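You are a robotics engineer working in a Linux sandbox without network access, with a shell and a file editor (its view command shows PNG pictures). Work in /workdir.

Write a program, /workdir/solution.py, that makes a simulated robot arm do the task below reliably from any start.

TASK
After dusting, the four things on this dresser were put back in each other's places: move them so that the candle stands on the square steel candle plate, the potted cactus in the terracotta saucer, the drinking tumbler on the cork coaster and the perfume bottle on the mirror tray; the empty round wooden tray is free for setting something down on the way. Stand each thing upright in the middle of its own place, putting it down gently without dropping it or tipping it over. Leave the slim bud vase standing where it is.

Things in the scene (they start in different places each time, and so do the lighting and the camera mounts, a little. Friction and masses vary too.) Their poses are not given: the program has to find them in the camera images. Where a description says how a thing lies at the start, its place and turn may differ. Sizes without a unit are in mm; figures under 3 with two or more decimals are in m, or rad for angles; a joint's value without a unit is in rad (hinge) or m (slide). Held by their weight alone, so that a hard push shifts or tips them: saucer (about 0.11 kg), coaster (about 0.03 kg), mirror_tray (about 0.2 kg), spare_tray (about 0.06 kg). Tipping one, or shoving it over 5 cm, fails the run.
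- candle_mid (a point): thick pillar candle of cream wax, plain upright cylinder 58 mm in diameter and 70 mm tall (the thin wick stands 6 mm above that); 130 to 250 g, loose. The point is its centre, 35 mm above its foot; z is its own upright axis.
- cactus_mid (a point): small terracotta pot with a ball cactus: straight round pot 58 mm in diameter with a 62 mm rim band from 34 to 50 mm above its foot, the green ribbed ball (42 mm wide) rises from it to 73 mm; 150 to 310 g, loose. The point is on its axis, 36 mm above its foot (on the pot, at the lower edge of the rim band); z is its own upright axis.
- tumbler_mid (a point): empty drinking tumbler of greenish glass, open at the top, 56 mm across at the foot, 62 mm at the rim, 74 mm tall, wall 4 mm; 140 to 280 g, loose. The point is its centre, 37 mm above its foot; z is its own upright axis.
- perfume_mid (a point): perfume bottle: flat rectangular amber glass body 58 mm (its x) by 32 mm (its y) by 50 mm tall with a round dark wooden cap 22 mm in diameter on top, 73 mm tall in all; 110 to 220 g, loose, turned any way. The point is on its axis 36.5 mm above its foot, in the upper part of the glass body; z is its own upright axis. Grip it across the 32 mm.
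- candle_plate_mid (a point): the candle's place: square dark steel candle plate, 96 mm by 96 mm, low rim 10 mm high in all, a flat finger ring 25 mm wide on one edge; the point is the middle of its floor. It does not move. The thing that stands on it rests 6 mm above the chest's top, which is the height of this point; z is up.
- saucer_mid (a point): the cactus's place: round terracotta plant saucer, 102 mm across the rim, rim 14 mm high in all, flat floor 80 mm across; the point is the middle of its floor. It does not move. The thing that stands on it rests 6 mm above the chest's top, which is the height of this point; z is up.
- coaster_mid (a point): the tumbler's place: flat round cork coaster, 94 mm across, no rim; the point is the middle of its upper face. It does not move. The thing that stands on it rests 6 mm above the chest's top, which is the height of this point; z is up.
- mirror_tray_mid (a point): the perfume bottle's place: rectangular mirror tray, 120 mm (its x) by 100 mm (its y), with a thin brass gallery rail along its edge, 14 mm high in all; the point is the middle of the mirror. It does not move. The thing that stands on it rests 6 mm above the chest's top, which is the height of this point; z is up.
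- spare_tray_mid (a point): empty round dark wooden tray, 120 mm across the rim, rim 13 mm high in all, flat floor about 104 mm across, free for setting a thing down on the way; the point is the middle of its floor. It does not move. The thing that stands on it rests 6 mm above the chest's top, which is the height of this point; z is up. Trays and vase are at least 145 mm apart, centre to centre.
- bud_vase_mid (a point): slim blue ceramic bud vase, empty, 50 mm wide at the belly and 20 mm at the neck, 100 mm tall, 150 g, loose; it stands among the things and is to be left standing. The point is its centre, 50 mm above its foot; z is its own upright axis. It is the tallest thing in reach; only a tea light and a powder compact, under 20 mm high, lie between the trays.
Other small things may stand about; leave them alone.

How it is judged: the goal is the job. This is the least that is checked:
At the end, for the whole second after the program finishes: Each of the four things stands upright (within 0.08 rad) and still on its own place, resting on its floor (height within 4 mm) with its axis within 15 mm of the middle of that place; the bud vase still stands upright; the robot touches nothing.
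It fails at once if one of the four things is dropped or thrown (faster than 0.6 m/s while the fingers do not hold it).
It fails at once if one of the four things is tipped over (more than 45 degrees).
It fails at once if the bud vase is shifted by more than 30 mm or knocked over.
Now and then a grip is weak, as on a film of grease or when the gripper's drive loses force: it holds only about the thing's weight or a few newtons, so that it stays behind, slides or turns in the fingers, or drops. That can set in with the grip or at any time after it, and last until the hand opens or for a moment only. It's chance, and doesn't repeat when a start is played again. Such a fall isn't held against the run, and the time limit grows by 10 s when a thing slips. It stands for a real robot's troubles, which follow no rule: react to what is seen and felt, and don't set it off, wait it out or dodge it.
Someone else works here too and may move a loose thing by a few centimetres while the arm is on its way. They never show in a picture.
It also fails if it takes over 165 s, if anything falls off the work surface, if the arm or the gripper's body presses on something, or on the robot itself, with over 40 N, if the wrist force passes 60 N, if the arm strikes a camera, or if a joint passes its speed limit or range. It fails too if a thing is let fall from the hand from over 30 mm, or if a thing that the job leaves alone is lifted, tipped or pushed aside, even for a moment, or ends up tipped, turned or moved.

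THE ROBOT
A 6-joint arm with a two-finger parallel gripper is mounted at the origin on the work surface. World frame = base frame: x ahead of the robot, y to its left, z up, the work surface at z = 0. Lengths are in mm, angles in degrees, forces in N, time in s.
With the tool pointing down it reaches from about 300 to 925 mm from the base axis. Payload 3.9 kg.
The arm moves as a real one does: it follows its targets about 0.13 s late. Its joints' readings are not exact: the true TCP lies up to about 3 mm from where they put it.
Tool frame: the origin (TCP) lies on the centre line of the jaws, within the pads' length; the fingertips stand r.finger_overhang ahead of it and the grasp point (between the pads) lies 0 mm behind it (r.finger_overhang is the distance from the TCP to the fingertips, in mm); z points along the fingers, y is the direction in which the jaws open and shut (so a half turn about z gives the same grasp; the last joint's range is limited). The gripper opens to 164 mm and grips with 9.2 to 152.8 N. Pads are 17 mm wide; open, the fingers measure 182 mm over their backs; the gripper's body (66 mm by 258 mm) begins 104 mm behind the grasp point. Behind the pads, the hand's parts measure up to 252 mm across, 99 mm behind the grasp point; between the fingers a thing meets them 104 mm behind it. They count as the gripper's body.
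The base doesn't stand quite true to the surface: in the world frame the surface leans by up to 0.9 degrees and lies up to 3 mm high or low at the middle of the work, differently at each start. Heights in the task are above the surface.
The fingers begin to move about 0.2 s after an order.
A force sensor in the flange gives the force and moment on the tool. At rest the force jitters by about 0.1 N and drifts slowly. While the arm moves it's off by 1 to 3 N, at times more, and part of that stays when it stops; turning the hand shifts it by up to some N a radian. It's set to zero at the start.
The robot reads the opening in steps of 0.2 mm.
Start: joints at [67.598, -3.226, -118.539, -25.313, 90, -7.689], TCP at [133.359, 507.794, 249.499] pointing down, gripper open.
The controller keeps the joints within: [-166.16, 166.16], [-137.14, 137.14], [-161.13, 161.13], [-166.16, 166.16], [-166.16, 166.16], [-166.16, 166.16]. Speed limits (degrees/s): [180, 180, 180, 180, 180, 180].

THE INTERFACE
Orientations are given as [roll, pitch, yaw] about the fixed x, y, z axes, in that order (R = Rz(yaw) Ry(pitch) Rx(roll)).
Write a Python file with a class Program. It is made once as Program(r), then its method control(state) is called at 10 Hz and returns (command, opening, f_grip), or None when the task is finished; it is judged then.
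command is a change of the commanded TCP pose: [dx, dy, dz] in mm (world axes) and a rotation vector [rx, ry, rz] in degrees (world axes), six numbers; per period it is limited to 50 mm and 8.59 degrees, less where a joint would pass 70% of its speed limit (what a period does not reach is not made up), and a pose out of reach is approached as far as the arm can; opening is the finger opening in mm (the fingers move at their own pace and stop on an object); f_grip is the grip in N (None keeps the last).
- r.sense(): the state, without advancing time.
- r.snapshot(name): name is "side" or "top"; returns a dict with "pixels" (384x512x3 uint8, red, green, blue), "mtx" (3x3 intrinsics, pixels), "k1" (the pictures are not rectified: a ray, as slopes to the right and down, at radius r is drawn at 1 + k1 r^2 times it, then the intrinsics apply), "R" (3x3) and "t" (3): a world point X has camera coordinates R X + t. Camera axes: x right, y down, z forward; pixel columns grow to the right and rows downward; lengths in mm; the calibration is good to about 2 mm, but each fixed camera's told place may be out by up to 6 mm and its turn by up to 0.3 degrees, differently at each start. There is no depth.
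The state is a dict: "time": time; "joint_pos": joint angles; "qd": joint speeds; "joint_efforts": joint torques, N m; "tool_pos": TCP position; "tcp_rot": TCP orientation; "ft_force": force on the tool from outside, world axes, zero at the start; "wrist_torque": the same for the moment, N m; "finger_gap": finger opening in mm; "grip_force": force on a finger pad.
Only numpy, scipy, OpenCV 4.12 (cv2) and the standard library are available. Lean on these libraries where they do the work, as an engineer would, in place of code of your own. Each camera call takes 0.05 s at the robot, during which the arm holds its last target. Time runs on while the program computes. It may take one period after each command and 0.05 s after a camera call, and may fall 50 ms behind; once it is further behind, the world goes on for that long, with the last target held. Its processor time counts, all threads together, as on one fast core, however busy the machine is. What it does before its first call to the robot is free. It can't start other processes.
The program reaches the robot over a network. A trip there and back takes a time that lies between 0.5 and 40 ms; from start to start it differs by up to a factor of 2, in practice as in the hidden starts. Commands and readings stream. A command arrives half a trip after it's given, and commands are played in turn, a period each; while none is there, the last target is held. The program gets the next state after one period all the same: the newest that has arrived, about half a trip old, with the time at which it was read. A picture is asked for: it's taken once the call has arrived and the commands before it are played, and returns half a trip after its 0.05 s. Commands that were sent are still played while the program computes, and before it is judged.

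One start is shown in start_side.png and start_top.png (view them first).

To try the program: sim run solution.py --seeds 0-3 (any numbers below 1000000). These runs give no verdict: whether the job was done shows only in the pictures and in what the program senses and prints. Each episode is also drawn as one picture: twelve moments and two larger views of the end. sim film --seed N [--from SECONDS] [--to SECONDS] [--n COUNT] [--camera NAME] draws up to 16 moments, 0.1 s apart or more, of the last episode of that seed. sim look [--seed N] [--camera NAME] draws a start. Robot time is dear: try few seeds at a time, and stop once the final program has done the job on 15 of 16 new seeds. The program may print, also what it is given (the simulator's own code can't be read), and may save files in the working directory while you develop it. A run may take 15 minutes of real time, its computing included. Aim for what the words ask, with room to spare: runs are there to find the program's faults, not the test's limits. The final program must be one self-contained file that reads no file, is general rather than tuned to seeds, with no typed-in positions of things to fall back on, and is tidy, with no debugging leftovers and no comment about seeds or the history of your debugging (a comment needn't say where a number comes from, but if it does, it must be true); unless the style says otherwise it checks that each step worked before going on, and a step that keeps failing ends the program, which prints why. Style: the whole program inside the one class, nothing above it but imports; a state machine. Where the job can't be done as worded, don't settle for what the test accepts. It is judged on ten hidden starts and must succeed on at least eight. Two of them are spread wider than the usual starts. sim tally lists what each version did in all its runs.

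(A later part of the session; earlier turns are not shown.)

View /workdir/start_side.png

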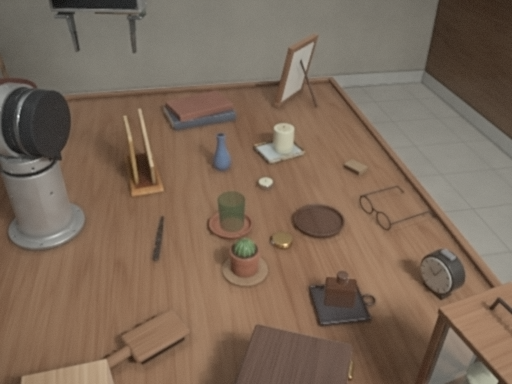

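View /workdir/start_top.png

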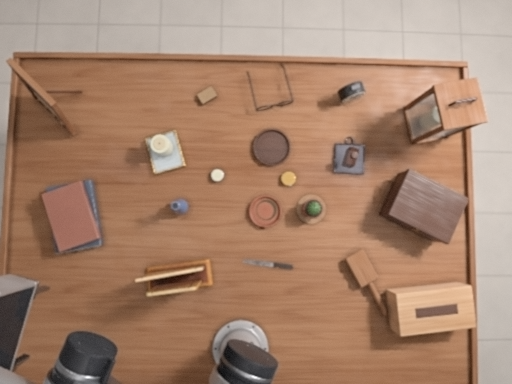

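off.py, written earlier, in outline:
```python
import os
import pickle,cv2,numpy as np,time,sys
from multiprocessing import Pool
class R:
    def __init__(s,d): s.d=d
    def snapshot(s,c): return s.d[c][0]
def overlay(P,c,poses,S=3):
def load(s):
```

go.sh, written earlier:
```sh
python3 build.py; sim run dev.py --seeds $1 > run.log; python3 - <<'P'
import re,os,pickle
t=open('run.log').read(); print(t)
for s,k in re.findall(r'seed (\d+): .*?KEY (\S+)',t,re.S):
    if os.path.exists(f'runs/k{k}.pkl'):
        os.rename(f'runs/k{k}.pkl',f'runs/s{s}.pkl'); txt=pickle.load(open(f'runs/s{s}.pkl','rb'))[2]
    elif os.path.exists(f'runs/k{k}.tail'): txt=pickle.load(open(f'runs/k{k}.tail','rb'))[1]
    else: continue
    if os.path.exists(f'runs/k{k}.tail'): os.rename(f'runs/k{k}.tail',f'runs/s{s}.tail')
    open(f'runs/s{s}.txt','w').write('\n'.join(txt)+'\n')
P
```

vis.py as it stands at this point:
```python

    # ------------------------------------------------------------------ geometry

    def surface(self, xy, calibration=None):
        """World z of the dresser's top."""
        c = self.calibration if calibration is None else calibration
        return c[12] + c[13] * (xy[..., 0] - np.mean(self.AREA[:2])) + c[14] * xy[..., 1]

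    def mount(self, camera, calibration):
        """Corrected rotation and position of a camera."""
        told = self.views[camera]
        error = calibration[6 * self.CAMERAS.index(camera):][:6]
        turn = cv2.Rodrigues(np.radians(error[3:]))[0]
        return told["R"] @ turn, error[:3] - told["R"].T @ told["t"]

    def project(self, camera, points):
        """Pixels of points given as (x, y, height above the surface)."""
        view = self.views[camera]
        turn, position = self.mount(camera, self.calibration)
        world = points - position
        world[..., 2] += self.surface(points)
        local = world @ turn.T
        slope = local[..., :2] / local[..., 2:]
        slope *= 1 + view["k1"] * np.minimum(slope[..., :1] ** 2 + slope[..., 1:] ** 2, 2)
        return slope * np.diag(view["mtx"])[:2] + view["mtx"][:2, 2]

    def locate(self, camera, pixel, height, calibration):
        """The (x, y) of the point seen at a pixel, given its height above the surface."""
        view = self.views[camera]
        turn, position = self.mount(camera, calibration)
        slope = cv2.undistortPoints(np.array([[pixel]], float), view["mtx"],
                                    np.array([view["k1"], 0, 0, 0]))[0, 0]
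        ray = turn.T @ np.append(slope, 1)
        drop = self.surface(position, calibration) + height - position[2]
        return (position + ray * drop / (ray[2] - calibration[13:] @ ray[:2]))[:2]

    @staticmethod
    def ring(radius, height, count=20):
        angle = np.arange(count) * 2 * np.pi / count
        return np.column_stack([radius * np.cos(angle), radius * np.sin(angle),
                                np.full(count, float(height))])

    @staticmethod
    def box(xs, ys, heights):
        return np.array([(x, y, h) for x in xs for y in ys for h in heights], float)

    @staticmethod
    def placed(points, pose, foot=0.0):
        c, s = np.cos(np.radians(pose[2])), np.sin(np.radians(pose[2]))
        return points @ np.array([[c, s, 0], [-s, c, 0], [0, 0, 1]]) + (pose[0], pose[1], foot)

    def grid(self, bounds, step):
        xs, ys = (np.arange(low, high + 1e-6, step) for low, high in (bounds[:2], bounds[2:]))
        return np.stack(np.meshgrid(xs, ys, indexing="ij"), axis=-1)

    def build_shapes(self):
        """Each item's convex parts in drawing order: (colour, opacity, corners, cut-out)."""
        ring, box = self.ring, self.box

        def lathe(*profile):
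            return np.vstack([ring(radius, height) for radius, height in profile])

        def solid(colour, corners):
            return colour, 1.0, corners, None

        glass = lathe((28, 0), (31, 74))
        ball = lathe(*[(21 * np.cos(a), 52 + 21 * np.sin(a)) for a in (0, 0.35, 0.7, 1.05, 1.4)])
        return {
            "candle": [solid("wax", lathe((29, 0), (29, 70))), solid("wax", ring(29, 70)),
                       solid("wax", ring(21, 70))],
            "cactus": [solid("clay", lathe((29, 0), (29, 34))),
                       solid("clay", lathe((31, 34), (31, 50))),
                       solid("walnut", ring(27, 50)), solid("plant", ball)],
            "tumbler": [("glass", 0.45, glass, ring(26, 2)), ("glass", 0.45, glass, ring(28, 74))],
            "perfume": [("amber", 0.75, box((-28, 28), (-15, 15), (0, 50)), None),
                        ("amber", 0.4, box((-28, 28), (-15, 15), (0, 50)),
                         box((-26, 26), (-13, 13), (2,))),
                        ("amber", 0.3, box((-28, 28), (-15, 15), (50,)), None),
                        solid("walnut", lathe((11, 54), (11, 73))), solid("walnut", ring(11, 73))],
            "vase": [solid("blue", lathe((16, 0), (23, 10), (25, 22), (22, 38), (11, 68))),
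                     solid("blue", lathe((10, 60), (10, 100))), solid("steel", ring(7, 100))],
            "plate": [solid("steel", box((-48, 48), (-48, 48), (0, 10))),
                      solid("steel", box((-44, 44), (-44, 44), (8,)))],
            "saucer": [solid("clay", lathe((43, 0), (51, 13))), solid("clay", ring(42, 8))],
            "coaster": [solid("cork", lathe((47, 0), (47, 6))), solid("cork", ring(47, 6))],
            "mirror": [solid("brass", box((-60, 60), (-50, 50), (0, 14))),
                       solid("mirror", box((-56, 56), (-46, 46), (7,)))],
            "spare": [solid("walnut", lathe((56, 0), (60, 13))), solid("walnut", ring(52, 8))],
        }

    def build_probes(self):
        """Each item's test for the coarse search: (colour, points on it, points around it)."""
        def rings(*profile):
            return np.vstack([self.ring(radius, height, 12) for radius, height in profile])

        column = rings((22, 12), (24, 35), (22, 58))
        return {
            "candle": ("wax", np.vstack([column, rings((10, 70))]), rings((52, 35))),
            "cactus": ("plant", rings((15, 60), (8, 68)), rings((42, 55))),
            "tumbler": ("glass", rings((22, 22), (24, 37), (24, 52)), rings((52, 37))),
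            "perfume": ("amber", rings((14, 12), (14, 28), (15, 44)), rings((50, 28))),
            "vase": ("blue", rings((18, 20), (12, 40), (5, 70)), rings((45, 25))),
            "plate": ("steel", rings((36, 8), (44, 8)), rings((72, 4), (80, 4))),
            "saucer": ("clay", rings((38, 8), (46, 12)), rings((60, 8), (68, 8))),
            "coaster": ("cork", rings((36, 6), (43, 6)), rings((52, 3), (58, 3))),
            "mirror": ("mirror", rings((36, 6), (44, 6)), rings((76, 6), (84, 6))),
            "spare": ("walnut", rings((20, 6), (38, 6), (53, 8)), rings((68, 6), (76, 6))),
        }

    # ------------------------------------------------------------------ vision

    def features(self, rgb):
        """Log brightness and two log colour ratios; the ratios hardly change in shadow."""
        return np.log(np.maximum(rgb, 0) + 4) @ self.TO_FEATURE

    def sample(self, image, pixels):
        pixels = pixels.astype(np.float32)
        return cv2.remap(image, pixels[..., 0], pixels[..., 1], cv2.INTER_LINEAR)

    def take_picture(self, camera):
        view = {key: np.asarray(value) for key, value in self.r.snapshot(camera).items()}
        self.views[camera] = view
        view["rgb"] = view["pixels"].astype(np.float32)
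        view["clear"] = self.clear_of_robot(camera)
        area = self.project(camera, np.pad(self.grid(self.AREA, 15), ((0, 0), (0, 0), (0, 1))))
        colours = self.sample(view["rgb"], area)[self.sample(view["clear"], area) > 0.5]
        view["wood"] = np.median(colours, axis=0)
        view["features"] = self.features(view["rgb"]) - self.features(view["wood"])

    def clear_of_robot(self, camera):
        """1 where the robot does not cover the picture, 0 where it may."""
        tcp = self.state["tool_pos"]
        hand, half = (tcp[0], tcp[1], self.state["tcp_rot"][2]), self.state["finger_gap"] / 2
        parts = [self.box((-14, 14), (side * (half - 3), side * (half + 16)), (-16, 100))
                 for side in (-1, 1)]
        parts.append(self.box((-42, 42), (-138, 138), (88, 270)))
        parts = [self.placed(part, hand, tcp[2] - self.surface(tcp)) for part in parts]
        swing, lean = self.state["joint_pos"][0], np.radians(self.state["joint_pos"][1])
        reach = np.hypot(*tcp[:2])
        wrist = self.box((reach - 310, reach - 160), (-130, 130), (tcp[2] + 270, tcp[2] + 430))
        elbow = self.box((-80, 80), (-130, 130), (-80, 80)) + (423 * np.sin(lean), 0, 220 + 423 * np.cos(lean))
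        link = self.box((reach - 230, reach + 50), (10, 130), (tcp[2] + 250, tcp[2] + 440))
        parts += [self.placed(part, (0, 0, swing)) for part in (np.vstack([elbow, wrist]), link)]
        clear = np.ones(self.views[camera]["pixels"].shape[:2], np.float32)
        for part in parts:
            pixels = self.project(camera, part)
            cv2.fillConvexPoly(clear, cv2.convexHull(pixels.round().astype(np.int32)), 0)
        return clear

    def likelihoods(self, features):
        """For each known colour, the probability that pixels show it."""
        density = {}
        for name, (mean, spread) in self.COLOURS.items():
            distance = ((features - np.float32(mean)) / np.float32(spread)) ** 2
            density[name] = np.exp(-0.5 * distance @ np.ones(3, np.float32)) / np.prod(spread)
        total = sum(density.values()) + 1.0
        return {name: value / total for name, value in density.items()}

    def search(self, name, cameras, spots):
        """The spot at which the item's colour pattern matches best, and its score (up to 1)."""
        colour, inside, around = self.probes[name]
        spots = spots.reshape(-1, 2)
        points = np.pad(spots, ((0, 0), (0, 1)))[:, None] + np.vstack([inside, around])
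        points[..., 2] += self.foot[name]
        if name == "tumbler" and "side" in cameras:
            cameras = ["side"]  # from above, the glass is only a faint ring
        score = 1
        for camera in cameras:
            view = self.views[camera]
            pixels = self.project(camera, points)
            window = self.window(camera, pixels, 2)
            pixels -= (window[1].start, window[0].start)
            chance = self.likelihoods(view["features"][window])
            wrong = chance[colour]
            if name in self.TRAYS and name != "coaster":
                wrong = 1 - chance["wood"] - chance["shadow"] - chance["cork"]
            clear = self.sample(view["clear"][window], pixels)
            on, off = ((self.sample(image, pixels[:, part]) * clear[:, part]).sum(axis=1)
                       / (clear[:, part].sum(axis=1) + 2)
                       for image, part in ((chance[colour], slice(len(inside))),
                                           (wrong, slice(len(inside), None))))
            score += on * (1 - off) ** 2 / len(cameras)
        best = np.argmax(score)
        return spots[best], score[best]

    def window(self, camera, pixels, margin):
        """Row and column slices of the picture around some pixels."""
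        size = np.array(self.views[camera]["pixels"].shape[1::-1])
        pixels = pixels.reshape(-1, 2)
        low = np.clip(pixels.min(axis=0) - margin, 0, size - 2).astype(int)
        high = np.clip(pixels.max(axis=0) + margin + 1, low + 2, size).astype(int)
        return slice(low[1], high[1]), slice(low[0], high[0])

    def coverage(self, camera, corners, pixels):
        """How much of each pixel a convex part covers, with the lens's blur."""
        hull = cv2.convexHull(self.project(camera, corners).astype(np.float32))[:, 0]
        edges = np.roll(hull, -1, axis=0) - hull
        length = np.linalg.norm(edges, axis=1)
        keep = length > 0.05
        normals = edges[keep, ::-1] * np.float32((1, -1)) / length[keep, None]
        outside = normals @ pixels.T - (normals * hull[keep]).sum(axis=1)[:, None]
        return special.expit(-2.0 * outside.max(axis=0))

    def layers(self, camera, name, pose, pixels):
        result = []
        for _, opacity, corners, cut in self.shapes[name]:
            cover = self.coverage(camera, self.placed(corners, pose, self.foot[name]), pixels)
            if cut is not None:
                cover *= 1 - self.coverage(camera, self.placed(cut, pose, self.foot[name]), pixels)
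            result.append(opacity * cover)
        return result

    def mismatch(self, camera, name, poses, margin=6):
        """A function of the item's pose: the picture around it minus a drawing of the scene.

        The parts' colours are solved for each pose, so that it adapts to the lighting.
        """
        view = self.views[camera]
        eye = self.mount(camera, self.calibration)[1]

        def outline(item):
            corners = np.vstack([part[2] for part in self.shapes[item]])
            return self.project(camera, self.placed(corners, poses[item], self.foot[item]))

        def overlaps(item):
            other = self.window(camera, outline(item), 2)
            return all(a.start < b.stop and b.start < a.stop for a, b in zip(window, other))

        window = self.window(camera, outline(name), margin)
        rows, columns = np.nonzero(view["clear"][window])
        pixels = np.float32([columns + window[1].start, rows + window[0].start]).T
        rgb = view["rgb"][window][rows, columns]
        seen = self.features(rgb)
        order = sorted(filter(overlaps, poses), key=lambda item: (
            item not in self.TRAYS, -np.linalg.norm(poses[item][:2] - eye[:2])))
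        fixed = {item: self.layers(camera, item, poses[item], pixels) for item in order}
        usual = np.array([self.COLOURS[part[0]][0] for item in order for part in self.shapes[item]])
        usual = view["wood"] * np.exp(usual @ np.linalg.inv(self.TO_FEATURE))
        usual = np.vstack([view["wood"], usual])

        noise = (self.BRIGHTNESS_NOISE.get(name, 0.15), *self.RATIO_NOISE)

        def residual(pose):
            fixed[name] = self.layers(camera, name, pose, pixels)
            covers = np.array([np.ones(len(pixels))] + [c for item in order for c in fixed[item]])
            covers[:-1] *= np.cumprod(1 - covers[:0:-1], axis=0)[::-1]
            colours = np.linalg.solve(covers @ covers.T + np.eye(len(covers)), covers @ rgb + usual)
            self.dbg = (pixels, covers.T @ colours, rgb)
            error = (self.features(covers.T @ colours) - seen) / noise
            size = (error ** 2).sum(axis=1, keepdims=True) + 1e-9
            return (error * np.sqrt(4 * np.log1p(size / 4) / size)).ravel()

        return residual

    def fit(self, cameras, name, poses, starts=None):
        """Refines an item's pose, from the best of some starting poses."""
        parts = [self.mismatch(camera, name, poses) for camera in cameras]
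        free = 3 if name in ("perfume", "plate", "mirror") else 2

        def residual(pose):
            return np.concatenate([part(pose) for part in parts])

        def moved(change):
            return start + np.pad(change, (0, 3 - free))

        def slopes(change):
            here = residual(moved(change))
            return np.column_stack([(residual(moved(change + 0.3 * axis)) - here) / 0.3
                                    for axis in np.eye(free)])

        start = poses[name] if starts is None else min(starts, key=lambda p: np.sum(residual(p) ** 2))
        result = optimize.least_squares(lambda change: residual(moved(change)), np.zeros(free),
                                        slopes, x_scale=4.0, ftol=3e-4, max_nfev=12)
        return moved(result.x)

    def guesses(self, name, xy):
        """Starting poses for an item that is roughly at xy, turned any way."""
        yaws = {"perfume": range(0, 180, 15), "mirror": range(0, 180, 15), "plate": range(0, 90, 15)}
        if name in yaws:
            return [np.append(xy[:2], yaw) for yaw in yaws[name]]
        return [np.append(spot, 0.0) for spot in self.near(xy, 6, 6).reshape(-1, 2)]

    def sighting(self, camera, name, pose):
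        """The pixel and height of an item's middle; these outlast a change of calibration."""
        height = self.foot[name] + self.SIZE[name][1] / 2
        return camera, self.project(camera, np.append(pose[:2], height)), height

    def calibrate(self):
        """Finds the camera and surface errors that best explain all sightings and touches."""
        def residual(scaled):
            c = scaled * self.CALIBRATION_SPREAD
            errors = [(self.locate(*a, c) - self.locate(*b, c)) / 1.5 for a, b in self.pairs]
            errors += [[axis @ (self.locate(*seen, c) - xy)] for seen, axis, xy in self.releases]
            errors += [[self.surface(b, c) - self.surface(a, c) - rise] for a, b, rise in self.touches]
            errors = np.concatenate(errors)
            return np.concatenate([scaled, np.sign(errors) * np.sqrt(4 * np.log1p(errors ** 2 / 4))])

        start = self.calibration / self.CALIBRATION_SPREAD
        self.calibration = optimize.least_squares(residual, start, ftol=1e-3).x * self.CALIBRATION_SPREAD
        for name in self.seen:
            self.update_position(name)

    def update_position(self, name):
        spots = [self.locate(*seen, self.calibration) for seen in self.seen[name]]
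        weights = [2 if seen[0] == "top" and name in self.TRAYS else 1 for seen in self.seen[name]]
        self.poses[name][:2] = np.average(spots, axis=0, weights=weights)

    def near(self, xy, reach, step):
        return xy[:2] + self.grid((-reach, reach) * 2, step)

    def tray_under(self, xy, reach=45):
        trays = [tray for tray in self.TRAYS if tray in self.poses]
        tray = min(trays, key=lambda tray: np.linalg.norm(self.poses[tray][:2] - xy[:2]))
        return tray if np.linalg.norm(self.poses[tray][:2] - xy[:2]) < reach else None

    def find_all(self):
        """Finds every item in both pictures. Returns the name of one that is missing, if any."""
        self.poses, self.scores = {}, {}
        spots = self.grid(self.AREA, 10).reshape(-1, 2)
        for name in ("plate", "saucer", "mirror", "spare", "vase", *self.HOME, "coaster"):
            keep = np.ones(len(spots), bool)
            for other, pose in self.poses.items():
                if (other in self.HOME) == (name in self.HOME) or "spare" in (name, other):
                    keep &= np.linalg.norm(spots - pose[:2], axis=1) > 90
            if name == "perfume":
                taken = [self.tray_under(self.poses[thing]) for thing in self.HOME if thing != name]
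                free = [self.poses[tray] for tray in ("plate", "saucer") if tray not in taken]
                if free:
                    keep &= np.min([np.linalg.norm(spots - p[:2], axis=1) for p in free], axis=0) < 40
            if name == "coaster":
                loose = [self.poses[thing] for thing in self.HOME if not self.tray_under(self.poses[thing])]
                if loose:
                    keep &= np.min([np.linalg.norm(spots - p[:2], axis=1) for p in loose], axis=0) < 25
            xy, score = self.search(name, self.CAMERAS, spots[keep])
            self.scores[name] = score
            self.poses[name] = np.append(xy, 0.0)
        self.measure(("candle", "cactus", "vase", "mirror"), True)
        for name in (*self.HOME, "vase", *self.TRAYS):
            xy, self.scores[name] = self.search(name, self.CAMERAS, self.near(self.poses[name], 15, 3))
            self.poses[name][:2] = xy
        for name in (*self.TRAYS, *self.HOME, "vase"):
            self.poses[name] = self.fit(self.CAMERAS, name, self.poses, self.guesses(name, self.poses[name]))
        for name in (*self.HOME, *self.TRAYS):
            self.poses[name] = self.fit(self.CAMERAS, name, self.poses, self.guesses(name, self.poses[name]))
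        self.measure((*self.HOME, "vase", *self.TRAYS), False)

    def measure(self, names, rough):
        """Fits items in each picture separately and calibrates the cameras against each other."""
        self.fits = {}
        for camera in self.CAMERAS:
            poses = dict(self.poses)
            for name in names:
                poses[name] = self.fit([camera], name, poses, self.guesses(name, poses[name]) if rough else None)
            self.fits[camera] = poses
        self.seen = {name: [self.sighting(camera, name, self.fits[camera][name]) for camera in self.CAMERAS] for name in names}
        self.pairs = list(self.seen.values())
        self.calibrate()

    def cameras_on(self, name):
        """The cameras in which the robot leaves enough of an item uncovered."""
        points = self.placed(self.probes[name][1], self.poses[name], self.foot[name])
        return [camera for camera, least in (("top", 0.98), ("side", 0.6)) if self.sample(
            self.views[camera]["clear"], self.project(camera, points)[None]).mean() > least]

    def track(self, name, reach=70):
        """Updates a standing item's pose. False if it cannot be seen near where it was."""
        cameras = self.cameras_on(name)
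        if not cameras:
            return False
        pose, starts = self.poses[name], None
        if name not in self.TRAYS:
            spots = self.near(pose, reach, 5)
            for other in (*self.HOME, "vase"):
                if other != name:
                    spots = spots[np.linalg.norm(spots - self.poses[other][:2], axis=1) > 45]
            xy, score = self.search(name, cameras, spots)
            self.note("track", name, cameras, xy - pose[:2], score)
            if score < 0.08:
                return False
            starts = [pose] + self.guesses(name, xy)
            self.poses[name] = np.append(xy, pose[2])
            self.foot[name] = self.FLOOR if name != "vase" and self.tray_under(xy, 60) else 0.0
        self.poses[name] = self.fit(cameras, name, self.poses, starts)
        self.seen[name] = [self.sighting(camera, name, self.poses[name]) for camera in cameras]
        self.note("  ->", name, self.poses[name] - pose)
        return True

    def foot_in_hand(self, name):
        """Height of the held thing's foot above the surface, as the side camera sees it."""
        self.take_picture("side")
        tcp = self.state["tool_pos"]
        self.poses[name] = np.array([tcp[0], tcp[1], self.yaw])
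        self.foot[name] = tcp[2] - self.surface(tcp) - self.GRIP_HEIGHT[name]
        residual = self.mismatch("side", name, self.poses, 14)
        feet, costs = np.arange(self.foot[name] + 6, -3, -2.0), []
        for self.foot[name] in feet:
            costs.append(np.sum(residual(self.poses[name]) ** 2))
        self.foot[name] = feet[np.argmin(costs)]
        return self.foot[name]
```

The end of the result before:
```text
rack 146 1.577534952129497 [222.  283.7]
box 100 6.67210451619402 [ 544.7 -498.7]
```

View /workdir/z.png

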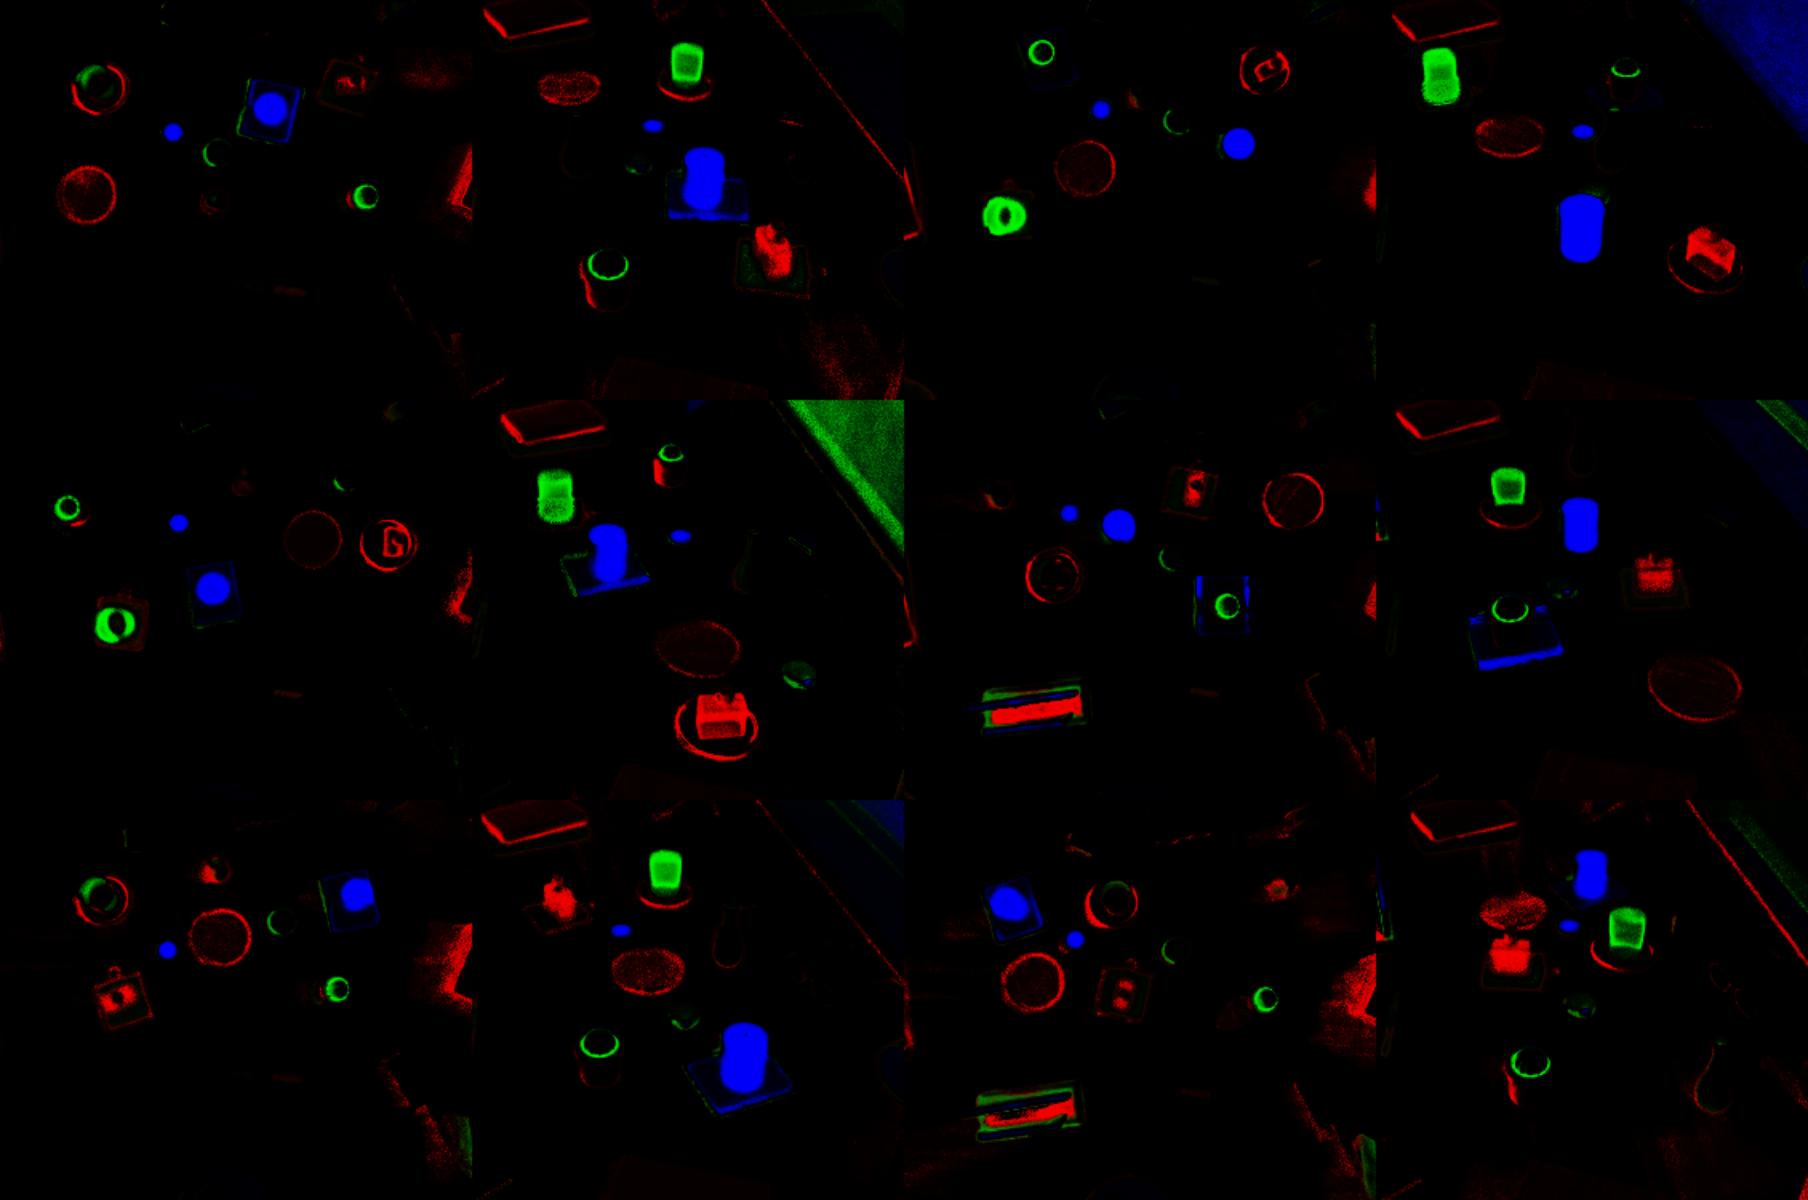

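```bash
cd /workdir; python3 - <<'E'
s=open('vis.py').read()
a=s.index('        column = rings('); b=s.index('    # ------------------------------------------------------------------ vision')
s=s[:a]+'''        column, shell = rings((22, 12), (24, 35), (22, 58)), rings((42, -8), (46, 36), (42, 82))
        return {
            "candle": ("wax", np.vstack([column, rings((10, 70))]), shell),
            "cactus": ("plant", rings((15, 60), (8, 68)), rings((36, 40), (36, 75))),
            "tumbler": ("glass", rings((26, 18), (27, 38), (27, 58)), shell),
            "perfume": ("amber", rings((14, 10), (14, 28), (15, 44)), rings((40, -6), (42, 28), (40, 60))),
            "vase": ("blue", rings((18, 20), (12, 40), (5, 70)), rings((38, -5), (42, 30), (25, 110))),
            "plate": ("steel", rings((36, 8), (44, 8)), self.ring(76, 4)),
            "saucer": ("clay", rings((38, 8), (46, 12)), self.ring(64, 8)),
            "coaster": ("cork", rings((36, 6), (43, 6)), self.ring(55, 3)),
            "mirror": ("mirror", rings((36, 6), (44, 6)), self.ring(80, 6)),
            "spare": ("walnut", rings((20, 6), (38, 6), (53, 8)), self.ring(72, 6)),
        }

'''+s[b:]
s=s.replace('''        points = np.pad(spots, ((0, 0), (0, 1)))[:, None] + np.vstack([inside, around])
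        points[..., 2] += self.foot[name]
''','''        feet = np.pad(spots, ((0, 0), (0, 1)), constant_values=self.foot[name])
''').replace('''            pixels = self.project(camera, points)
            window = self.window(camera, pixels, 2)''','''            shell = self.project(camera, feet.mean(axis=0) + around).astype(np.float32)
            outline = around[cv2.convexHull(shell, returnPoints=False).ravel()]
            pixels = self.project(camera, feet[:, None] + np.vstack([inside, outline]))
            window = self.window(camera, pixels, 2)''')
open('vis.py','w').write(s)
E
python3 off.py > off.log; python3 - <<'E'
from off import *
O=pickle.load(open('O.pkl','rb'))
for n in O[0]['scores']:
    print(n,'min score %.2f'%min(o['scores'][n] for o in O),'worst margins',sorted([(int(o['margin'][n]*100),o['s']) for o in O])[-3:],'res',sorted([(round(float(np.linalg.norm(o['res'][n])),1),o['s']) for o in O])[-3:])
r=[]
for o in O:
    P=load(o['s']); P.calibration=o['cal']; P.poses=o['poses']; P.measure_tint()
    g=P.grid((120,300,50,330),4); px=P.project('top',np.pad(g,((0,0),(0,0),(0,1)),constant_values=10))
    m=P.sample(P.views['top']['features'],px)[...,1]>0.25
    if m.sum()>40:
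        xs=[(round(P.poses[t][0]),round(P.poses[t][1])) for t in P.TRAYS if 0<P.poses[t][1]<380]
        r.append((min(xs),o['s'],g[m].max(0).tolist()))
print(len(r),sorted(r)[:8])
E
```

```bash
cd /workdir; time bash go.sh 0; cat runs/s0.txt
```

```text
candle min score 0.31 worst margins [(74, 51), (75, 41), (79, 40)] res [(3.0, 54), (5.0, 15), (6.3, 18)]
cactus min score 0.51 worst margins [(29, 44), (32, 4), (32, 16)] res [(4.5, 27), (4.5, 53), (4.7, 41)]
tumbler min score 0.18 worst margins [(72, 4), (75, 29), (80, 7)] res [(5.5, 34), (5.8, 33), (7.2, 41)]
vase min score 0.35 worst margins [(57, 6), (58, 20), (62, 36)] res [(1.8, 27), (2.1, 1), (2.5, 31)]
mirror min score 0.28 worst margins [(30, 20), (30, 28), (34, 4)] res [(2.3, 38), (2.4, 46), (2.5, 8)]
spare min score 0.27 worst margins [(61, 36), (63, 9), (67, 34)] res [(4.3, 51), (5.5, 40), (6.6, 54)]
plate min score 0.26 worst margins [(60, 1), (67, 9), (85, 21)] res [(3.4, 12), (4.6, 54), (4.8, 2)]
saucer min score 0.23 worst margins [(62, 9), (62, 31), (85, 1)] res [(5.5, 41), (5.7, 19), (7.8, 49)]
perfume min score 0.12 worst margins [(72, 55), (74, 1), (84, 31)] res [(4.3, 48), (7.8, 8), (8.9, 31)]
coaster min score 0.16 worst margins [(0, 54), (0, 55), (78, 23)] res [(5.1, 1), (5.1, 14), (9.7, 17)]
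15 [((442, 71), 23, [220.0, 270.0]), ((443, 17), 51, [224.0, 266.0]), ((447, 278), 31, [244.0, 274.0]), ((455, 321), 2, [252.0, 270.0]), ((459, 122), 46, [248.0, 274.0]), ((468, 164), 7, [220.0, 258.0]), ((472, 67), 22, [228.0, 274.0]), ((492, 50), 9, [252.0, 286.0])]
```

```text
seed 0: stopped at 185.01 s: out of time (185.01 s, 7.05 s of it while the program computed)
  peaks (forces smoothed over 0.04 s; joint_speed as a share of its limit): {'wrist_N': 15.68, 'joint_speed': 0.33}
  printed:
    KEY -26.751
    163 s: the cactus slid in the fingers; trying again
seed 0 drawn, picture: /workdir/pics/film_62_0.png
1 run

0.0 PHASE start None None
0.1 {'candle': [597.3, -91.5, 0.0], 'cactus': [431.6, -268.9, 0.0], 'tumbler': [654.8, 242.1, 0.0], 'vase': [427.8, 12.4, 0.0], 'mirror': [604.8, -95.8, 167.4], 'spare': [440.3, 265.9, 0.0], 'plate': [651.7, -250.8, 71.1], 'saucer': [652.8, 240.8, 0.0], 'perfume': [651.1, -251.6, 95.1], 'coaster': [436.2, -266.7, 0.0]} [-1.4 -0.3 -0.2  0.1 -0.1  0.   1.4  0.3 -0.5  0.   0.1  0.   0.3 -0.   0. ]
0.1 PHASE choose None None
0.1 PHASE approach candle spare
5.7 track candle ['side'] [  0. -15.] 0.8538244
5.7   -> candle [ 0.4 -0.6  0. ]
5.7 track cactus ['side'] [ 0. -5.] 0.9164493
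5.7   -> cactus [0. 1. 0.]
5.7 track tumbler ['top'] [0. 0.] 0.31611717
5.7   -> tumbler [ 0.1 -1.9  0. ]
5.7 track perfume ['top', 'side'] [  5. -10.] 0.34453234
5.7   -> perfume [-0.1  0.2  0.3]
5.7 track vase ['side'] [0. 5.] 0.88102627
5.7   -> vase [0.1 0.3 0. ]
5.7   -> spare [ 0.8 -1.   0. ]
5.7 PHASE grasp candle spare
8.8 gap 57.72 20.00 [-0.1  0.3  0.4]
8.8 PHASE lift candle spare
8.8 route 25 [[616.0, -74.0], [629.0, -60.0], [637.0, -45.0], [640.0, -30.0], [640.0, -15.0], [640.0, 0.0], [640.0, 15.0], [640.0, 30.0], [640.0, 45.0], [640.0, 60.0], [640.0, 75.0], [640.0, 90.0], [639.0, 105.0], [634.0, 120.0], [624.0, 135.0], [610.0, 150.0], [595.0, 163.0], [580.0, 173.0], [565.0, 182.0], [550.0, 195.0], [535.0, 210.0], [520.0, 225.0], [505.0, 239.0], [490.0, 247.0], [475.0, 252.0], [460.0, 259.0], [441.0, 265.0]]
9.6 sag -0.23 [-0.4 -0.2 -2.2]
9.6 PHASE carry candle spare
13.3 sag -0.45 [-0.5 -0.4 -1.4]
13.3 PHASE lower candle spare
15.2 touch 0.60 4.86
17.2 PHASE check candle spare
17.5 track candle ['side'] [  0. -10.] 0.91282463
17.5   -> candle [1.9 1.8 0. ]
17.5 RELEASE candle [1.9 1.8] home [2.1 2.2]
17.5 PHASE choose candle spare
17.5 PHASE approach perfume mirror
20.0 track perfume ['side'] [0. 0.] 0.5928355
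20.0   -> perfume [0.  0.1 0. ]
20.0 track candle ['top', 'side'] [0. 5.] 0.8871741
20.0   -> candle [ -0.2  -1.2 -90. ]
20.0 track cactus ['side'] [ 0. -5.] 0.917171
20.0   -> cactus [ 0.2 -0.1  0. ]
20.0 track tumbler ['top'] [0. 0.] 0.38357872
20.0   -> tumbler [ 0.2 -0.1  0. ]
20.0 track vase ['top', 'side'] [0. 0.] 0.7654042
20.0   -> vase [ 0.  -0.1  0. ]
20.0   -> mirror [ 0.4  1.1 -0.4]
20.0 PHASE grasp perfume mirror
23.2 gap 31.90 19.98 [-0.3 -0.4  0.6]
23.2 PHASE lift perfume mirror
23.2 route 25 [[635.0, -234.0], [625.0, -220.0], [621.0, -205.0], [620.0, -190.0], [618.0, -175.0], [616.0, -160.0], [614.0, -145.0], [610.0, -130.0], [606.0, -115.0], [604.0, -95.0]]
24.0 sag -2.22 [-0.2 -0.2 -2.6]
24.0 PHASE carry perfume mirror
25.8 sag -2.52 [-0.5 -0.7 -1.3]
25.8 PHASE lower perfume mirror
27.8 touch 0.33 13.59
29.9 PHASE check perfume mirror
30.2 track perfume ['side'] [ 0. 30.] 0.24057737
30.2   -> perfume [-1.8  0.5 -3.6]
30.2 RELEASE perfume [-1.8  0.5] home [-1.4  0.8]
30.2 PHASE choose perfume mirror
30.2 PHASE approach candle plate
32.4 track candle ['side'] [  0. -10.] 0.9177971
32.4   -> candle [0.2 0.8 0. ]
32.4 track cactus ['top', 'side'] [ 0. -5.] 0.83567333
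32.4   -> cactus [ 0.1 -0.3  0. ]
32.4 track tumbler ['top', 'side'] [ 0. 10.] 0.6610802
32.4   -> tumbler [-1.1  0.5  0. ]
32.4 track perfume ['top', 'side'] [ 5. 35.] 0.082095005
32.4   -> perfume [-0.4 -0.6  0.6]
32.4 track vase ['top', 'side'] [ 0. -5.] 0.7228657
32.4   -> vase [-0.1 -0.4  0. ]
32.4   -> plate [-0.2 -0.6 -0. ]
32.4 PHASE grasp candle plate
35.5 gap 57.72 20.00 [ 0.  -0.  -0.5]
35.5 PHASE lift candle plate
35.5 route 25 [[456.0, 254.0], [470.0, 240.0], [485.0, 225.0], [500.0, 210.0], [515.0, 196.0], [530.0, 185.0], [545.0, 180.0], [560.0, 178.0], [575.0, 174.0], [590.0, 167.0], [605.0, 155.0], [620.0, 140.0], [635.0, 125.0], [650.0, 110.0], [665.0, 95.0], [680.0, 80.0], [692.0, 65.0], [699.0, 50.0], [700.0, 35.0], [700.0, 20.0], [700.0, 5.0], [700.0, -10.0], [700.0, -25.0], [702.0, -40.0], [704.0, -55.0], [706.0, -70.0], [709.0, -85.0], [710.0, -100.0], [710.0, -115.0], [708.0, -130.0], [703.0, -145.0], [693.0, -160.0], [680.0, -175.0], [670.0, -190.0], [665.0, -205.0], [661.0, -220.0], [654.0, -234.0], [651.0, -250.0]]
36.3 sag -0.27 [ 0.4 -0.  -2.6]
36.3 PHASE carry candle plate
41.4 sag 1.30 [ 0.1  0.2 -2.7]
41.4 PHASE lower candle plate
43.2 touch 0.89 5.88
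45.2 PHASE check candle plate
45.5 track candle ['side'] [5. 0.] 0.8653369
45.5   -> candle [  0.   -2.9 -90. ]
45.5 RELEASE candle [ 0.  -2.9] home [ 0.4 -2.8]
45.5 PHASE choose candle plate
45.5 PHASE approach cactus spare
47.2 track cactus ['side'] [ 0. -5.] 0.9156959
47.2   -> cactus [0. 0. 0.]
47.2 track candle ['top', 'side'] [5. 0.] 0.8850071
47.2   -> candle [-0.1  0.2  0. ]
47.2 track tumbler ['top'] [5. 5.] 0.112067245
47.2   -> tumbler [ 1.  -0.6  0. ]
47.2 track perfume ['top', 'side'] [10. 60.] 0.12871835
47.2   -> perfume [2.2 6.9 0.4]
47.2 track vase ['top'] [  0. -10.] 0.21092403
47.2   -> vase [-0.7  1.9  0. ]
47.2   -> spare [-1.2 -1.   0. ]
47.2 PHASE grasp cactus spare
50.3 gap 61.63 20.00 [ 0.1 -0.  -0. ]
50.3 PHASE lift cactus spare
50.3 route 25 [[414.0, -249.0], [401.0, -235.0], [390.0, -220.0], [385.0, -205.0], [382.0, -190.0], [380.0, -175.0], [380.0, -160.0], [380.0, -145.0], [380.0, -130.0], [380.0, -115.0], [380.0, -100.0], [377.0, -85.0], [369.0, -70.0], [355.0, -55.0], [342.0, -40.0], [332.0, -25.0], [327.0, -10.0], [325.0, 5.0], [325.0, 20.0], [326.0, 35.0], [330.0, 50.0], [337.0, 65.0], [347.0, 80.0], [360.0, 95.0], [375.0, 110.0], [390.0, 125.0], [405.0, 140.0], [417.0, 155.0], [424.0, 170.0], [427.0, 185.0], [429.0, 200.0], [431.0, 215.0], [435.0, 230.0], [439.0, 245.0], [439.0, 265.0]]
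51.1 sag 1.70 [-0.2 -0.1 -4. ]
51.1 PHASE carry cactus spare
55.9 sag -7.27 [-0.4 -0.7 -3.2]
55.9 PHASE lower cactus spare
58.3 touch 1.23 16.97
60.3 PHASE check cactus spare
60.6 track cactus ['side'] [ 0. -5.] 0.90793407
60.6   -> cactus [ -0.6   2.  -90. ]
60.6 RELEASE cactus [-0.6  2. ] home [7.3 1.6]
60.6 PHASE choose cactus spare
60.6 PHASE approach tumbler coaster
62.2 track tumbler ['side'] [ 0. 10.] 0.6682772
62.2   -> tumbler [-0.1  5.5  0. ]
62.2 track candle ['top', 'side'] [ 5. -5.] 0.87073606
62.2   -> candle [-0.  0.  0.]
62.2 track cactus ['side'] [  0. -10.] 0.9106394
62.2   -> cactus [-0.1  0.2  0. ]
62.2 track perfume ['top', 'side'] [ 5. 40.] 0.08959917
62.2   -> perfume [-2.4 -7.7 -0.5]
62.2 track vase ['side'] [ 0. -5.] 0.879367
62.2   -> vase [ 0.7 -0.4  0. ]
62.2   -> coaster [-0.9 -0.9  0. ]
62.2 PHASE grasp tumbler coaster
65.2 gap 60.33 18.64 [-0.5 -0.2  1. ]
65.2 PHASE lift tumbler coaster
65.2 route 25 [[639.0, 229.0], [625.0, 215.0], [610.0, 200.0], [595.0, 188.0], [580.0, 181.0], [565.0, 180.0], [550.0, 180.0], [535.0, 177.0], [520.0, 170.0], [505.0, 159.0], [490.0, 145.0], [475.0, 131.0], [460.0, 123.0], [445.0, 120.0], [430.0, 120.0], [415.0, 118.0], [400.0, 115.0], [385.0, 109.0], [370.0, 99.0], [355.0, 85.0], [342.0, 70.0], [333.0, 55.0], [328.0, 40.0], [325.0, 25.0], [325.0, 10.0], [327.0, -5.0], [331.0, -20.0], [338.0, -35.0], [350.0, -50.0], [365.0, -65.0], [380.0, -80.0], [395.0, -95.0], [409.0, -110.0], [417.0, -125.0], [420.0, -140.0], [420.0, -155.0], [420.0, -170.0], [422.0, -185.0], [424.0, -200.0], [426.0, -215.0], [430.0, -230.0], [434.0, -245.0], [435.0, -267.0]]
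66.0 sag 0.92 [ 0.3 -0.1 -4. ]
66.0 PHASE carry tumbler coaster
71.6 sag 2.73 [-0.2  0.4 -3.4]
71.6 PHASE lower tumbler coaster
73.7 touch 5.34 10.89
75.7 PHASE check tumbler coaster
76.0 track tumbler ['side'] [ 0. -5.] 0.56110483
76.0   -> tumbler [  0.8  -4.2 -90. ]
76.0 RELEASE tumbler [ 0.8 -4.2] home [ 8.7 -3.9]
76.0 PHASE choose tumbler coaster
76.0 PHASE approach cactus saucer
78.5 track cactus ['side'] [  0. -10.] 0.911574
78.5   -> cactus [ 0. -0.  0.]
78.5 track candle ['top', 'side'] [ 5. -5.] 0.8828857
78.5   -> candle [-0.  0.  0.]
78.5 track tumbler ['top', 'side'] [0. 0.] 0.49660602
78.5   -> tumbler [ 0.2 -0.5  0. ]
78.5 track perfume ['top', 'side'] [ 5. 35.] 0.07446823
78.5 track vase ['top', 'side'] [ 0. -5.] 0.7184723
78.5   -> vase [ 0.2 -1.5  0. ]
78.5   -> saucer [0.4 0.4 0. ]
78.5 PHASE grasp cactus saucer
81.6 gap 61.63 20.00 [ 0.4 -0.5  0.2]
81.6 PHASE lift cactus saucer
81.6 route 25 [[461.0, 252.0], [475.0, 246.0], [490.0, 245.0], [505.0, 245.0], [520.0, 245.0], [535.0, 245.0], [550.0, 245.0], [565.0, 245.0], [580.0, 245.0], [595.0, 245.0], [610.0, 245.0], [625.0, 245.0], [652.0, 243.0]]
82.4 sag 0.81 [ 0.   0.1 -2.8]
82.4 PHASE carry cactus saucer
84.6 sag 0.63 [-0.7  0.1 -2.4]
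84.6 PHASE lower cactus saucer
86.4 touch 8.42 13.99
88.4 PHASE check cactus saucer
88.7 track cactus ['side'] [  0. -10.] 0.9133961
88.7   -> cactus [1.9 1.1 0. ]
88.7 RELEASE cactus [1.9 1.1] home [9.7 0.8]
88.7 PHASE choose cactus saucer
88.7 PHASE approach cactus saucer
89.8 track cactus ['side'] [  0. -10.] 0.9060087
89.8   -> cactus [0.1 0.  0. ]
89.8 track candle ['top', 'side'] [ 5. -5.] 0.8723865
89.8   -> candle [-0.  0.  0.]
89.8 track tumbler ['top', 'side'] [0. 5.] 0.5051793
89.8   -> tumbler [ 0.  -0.7  0. ]
89.8 track perfume ['top', 'side'] [ 5. 40.] 0.08357071
89.8   -> perfume [0. 0. 0.]
89.8 track vase ['side'] [ 0. 10.] 0.8765927
89.8   -> vase [0.1 0.7 0. ]
89.8   -> saucer [0.6 0.4 0. ]
89.8 PHASE grasp cactus saucer
93.1 gap 61.63 20.00 [ 0.1 -0.1  0.5]
93.1 PHASE lift cactus saucer
93.1 route 25 [[652.0, 242.0]]
93.9 sag 0.85 [-0.2 -0.2 -3.4]
93.9 PHASE carry cactus saucer
94.6 sag 0.54 [-0.1 -0.2 -3.1]
94.6 PHASE lower cactus saucer
96.6 touch 7.20 14.70
98.6 PHASE check cactus saucer
98.9 track cactus ['side'] [  0. -10.] 0.9097235
98.9   -> cactus [ 2.2 -0.4  0. ]
98.9 RELEASE cactus [ 2.2 -0.4] home [ 9.9 -0.6]
98.9 PHASE choose cactus saucer
98.9 PHASE approach cactus saucer
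100.0 track cactus ['side'] [  0. -10.] 0.90492177
100.0   -> cactus [ 0. -0.  0.]
100.0 track candle ['top', 'side'] [ 5. -5.] 0.87427884
100.0   -> candle [-0.  0.  0.]
100.0 track tumbler ['top', 'side'] [0. 5.] 0.49488333
100.0   -> tumbler [-0.  0.  0.]
100.0 track perfume ['top', 'side'] [ 5. 35.] 0.08213828
100.0   -> perfume [0.2 0.7 0.1]
100.0 track vase ['side'] [0. 5.] 0.8738687
100.0   -> vase [0. 0. 0.]
100.0   -> saucer [5.3 0.2 0. ]
100.0 PHASE grasp cactus saucer
103.3 gap 61.63 20.00 [-0.6  0.1  1.3]
103.3 PHASE lift cactus saucer
103.3 route 25 [[657.0, 242.0]]
104.1 sag 2.93 [ 0.2  0.1 -3. ]
104.1 PHASE carry cactus saucer
104.8 sag 2.58 [-0.1 -0.4 -2.6]
104.8 PHASE lower cactus saucer
106.5 touch 9.54 11.81
108.5 PHASE check cactus saucer
108.8 track cactus ['side'] [  0. -10.] 0.9071497
108.8   -> cactus [ 0.5 -0.6  0. ]
108.8 RELEASE cactus [ 0.5 -0.6] home [ 8.2 -0.9]
108.8 PHASE choose cactus saucer
108.8 PHASE approach cactus saucer
110.0 track cactus ['side'] [ -5. -10.] 0.9046947
110.0   -> cactus [ 0. -0.  0.]
110.0 track candle ['top', 'side'] [ 5. -5.] 0.8694454
110.0   -> candle [-0.  0.  0.]
110.0 track tumbler ['top', 'side'] [0. 5.] 0.50576264
110.0   -> tumbler [0. 0. 0.]
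110.0 track perfume ['top', 'side'] [ 5. 40.] 0.08694296
110.0   -> perfume [-0.1 -0.2 -0.1]
110.0 track vase ['side'] [0. 5.] 0.8740949
110.0   -> vase [0. 0. 0.]
110.0   -> saucer [1.  0.7 0. ]
110.0 PHASE grasp cactus saucer
113.2 gap 61.63 20.00 [0.2 0.3 0.6]
113.2 PHASE lift cactus saucer
113.2 route 25 [[658.0, 242.0]]
114.0 sag 0.91 [-0.1 -0.4 -3.8]
114.0 PHASE carry cactus saucer
114.7 sag 0.59 [ 0.5  0.2 -3.1]
114.7 PHASE lower cactus saucer
116.6 touch 7.23 14.41
118.6 PHASE check cactus saucer
118.9 track cactus ['side'] [  0. -10.] 0.9107598
118.9   -> cactus [ 1.6 -0.1  0. ]
118.9 RELEASE cactus [ 1.6 -0.1] home [ 9.4 -0.3]
118.9 PHASE choose cactus saucer
118.9 PHASE approach cactus saucer
120.0 track cactus ['side'] [  0. -10.] 0.9006429
120.0   -> cactus [ 0.3 -0.   0. ]
120.0 track candle ['top', 'side'] [ 5. -5.] 0.87153256
120.0   -> candle [0. 0. 0.]
120.0 track tumbler ['top', 'side'] [0. 5.] 0.49216726
120.0   -> tumbler [-0.  0.  0.]
120.0 track perfume ['top', 'side'] [ 5. 35.] 0.0879833
120.0   -> perfume [0.1 0.3 0. ]
120.0 track vase ['side'] [0. 5.] 0.87283915
120.0   -> vase [0. 0. 0.]
120.0   -> saucer [2.8 0.4 0. ]
120.0 PHASE grasp cactus saucer
123.2 gap 61.63 20.00 [-0.3  0.3  0.7]
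123.2 PHASE lift cactus saucer
123.2 route 25 [[661.0, 242.0]]
124.0 sag 0.93 [ 0.1  0.7 -2.9]
124.0 PHASE carry cactus saucer
124.6 sag 0.57 [ 0.2  0.1 -2.3]
124.6 PHASE lower cactus saucer
126.6 touch 7.22 14.62
128.6 PHASE check cactus saucer
128.9 track cactus ['side'] [  0. -10.] 0.9147991
128.9   -> cactus [1.3 0.4 0. ]
128.9 RELEASE cactus [1.3 0.4] home [9.  0.1]
128.9 PHASE choose cactus saucer
128.9 PHASE approach cactus saucer
130.0 track cactus ['side'] [  0. -10.] 0.91057765
130.0   -> cactus [ 0.3 -0.1  0. ]
130.0 track candle ['top', 'side'] [ 5. -5.] 0.8713819
130.0   -> candle [-0.  0.  0.]
130.0 track tumbler ['top', 'side'] [0. 5.] 0.49889556
130.0   -> tumbler [0. 0. 0.]
130.0 track perfume ['top', 'side'] [ 5. 35.] 0.0833518
130.0   -> perfume [0. 0. 0.]
130.0 track vase ['side'] [ 0. 10.] 0.8732365
130.0   -> vase [0. 0. 0.]
130.0   -> saucer [2.1 0.  0. ]
130.0 PHASE grasp cactus saucer
133.1 gap 61.63 20.00 [-0.8 -0.3  0.5]
133.1 PHASE lift cactus saucer
133.1 route 25 [[662.0, 241.0]]
133.9 sag 0.92 [-0.4  0.  -3.8]
133.9 PHASE carry cactus saucer
134.6 sag 0.54 [-0.3  0.3 -2.9]
134.6 PHASE lower cactus saucer
136.5 touch 7.28 14.60
138.5 PHASE check cactus saucer
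138.8 track cactus ['side'] [  0. -10.] 0.9124167
138.8   -> cactus [ 1.  -0.2  0. ]
138.8 RELEASE cactus [ 1.  -0.2] home [ 8.8 -0.5]
138.8 PHASE choose cactus saucer
138.8 PHASE approach cactus saucer
139.9 track cactus ['side'] [  0. -10.] 0.9042342
139.9   -> cactus [ 0. -0.  0.]
139.9 track candle ['top', 'side'] [ 5. -5.] 0.8683691
139.9   -> candle [0. 0. 0.]
139.9 track tumbler ['top', 'side'] [0. 5.] 0.5009805
139.9   -> tumbler [-0.  0.  0.]
139.9 track perfume ['top', 'side'] [ 5. 35.] 0.08251905
139.9   -> perfume [0. 0. 0.]
139.9 track vase ['side'] [0. 5.] 0.8738767
139.9   -> vase [0. 0. 0.]
139.9   -> saucer [2.  0.7 0. ]
139.9 PHASE grasp cactus saucer
143.0 gap 61.63 19.99 [-0.7  0.1  1.4]
143.0 PHASE lift cactus saucer
143.0 route 25 [[664.0, 242.0]]
143.8 sag 0.90 [-0.   0.  -3.7]
143.8 PHASE carry cactus saucer
144.5 sag 0.56 [ 0.2 -0.1 -2.9]
144.5 PHASE lower cactus saucer
146.4 touch 7.30 14.29
148.4 PHASE check cactus saucer
148.7 track cactus ['side'] [  0. -10.] 0.90412354
148.7   -> cactus [1.1 0.1 0. ]
148.7 RELEASE cactus [1.1 0.1] home [ 8.8 -0.2]
148.7 PHASE choose cactus saucer
148.7 PHASE approach cactus saucer
149.7 track cactus ['side'] [ -5. -15.] 0.89728755
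149.7   -> cactus [0. 0. 0.]
149.7 track candle ['top', 'side'] [ 5. -5.] 0.8699088
149.7   -> candle [-0.  0.  0.]
149.7 track tumbler ['top', 'side'] [0. 5.] 0.4919018
149.7   -> tumbler [-0.  0.  0.]
149.7 track perfume ['top', 'side'] [ 5. 35.] 0.07960444
149.7 track vase ['side'] [0. 5.] 0.87470865
149.7   -> vase [0. 0. 0.]
149.7   -> saucer [1.6 0.  0. ]
149.7 PHASE grasp cactus saucer
152.7 gap 61.63 19.99 [-0.1  0.6  0.8]
152.7 PHASE lift cactus saucer
152.7 route 25 [[666.0, 241.0]]
153.5 sag 0.97 [-0.2  0.2 -2.9]
153.5 PHASE carry cactus saucer
154.1 sag 0.57 [ 0.  -0.2 -2.5]
154.1 PHASE lower cactus saucer
156.1 touch 7.26 14.05
158.1 PHASE check cactus saucer
158.4 track cactus ['side'] [  0. -10.] 0.91074693
158.4   -> cactus [ 0.6 -0.2  0. ]
158.4 RELEASE cactus [ 0.6 -0.2] home [ 8.3 -0.5]
158.4 PHASE choose cactus saucer
158.4 PHASE approach cactus saucer
159.5 track cactus ['side'] [ -5. -15.] 0.90438175
159.5   -> cactus [ 0. -0.  0.]
159.5 track candle ['top', 'side'] [ 5. -5.] 0.86962885
159.5   -> candle [-0. -0.  0.]
159.5 track tumbler ['top', 'side'] [0. 5.] 0.50735164
159.5   -> tumbler [-0.  0.  0.]
159.5 track perfume ['top', 'side'] [ 5. 35.] 0.0789681
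159.5 track vase ['side'] [ 0. 10.] 0.87460124
159.5   -> vase [0. 0. 0.]
159.5   -> saucer [ 1.8 -0.   0. ]
159.5 PHASE grasp cactus saucer

real	2m40.623s
user	0m0.455s
sys	0m0.060s
```

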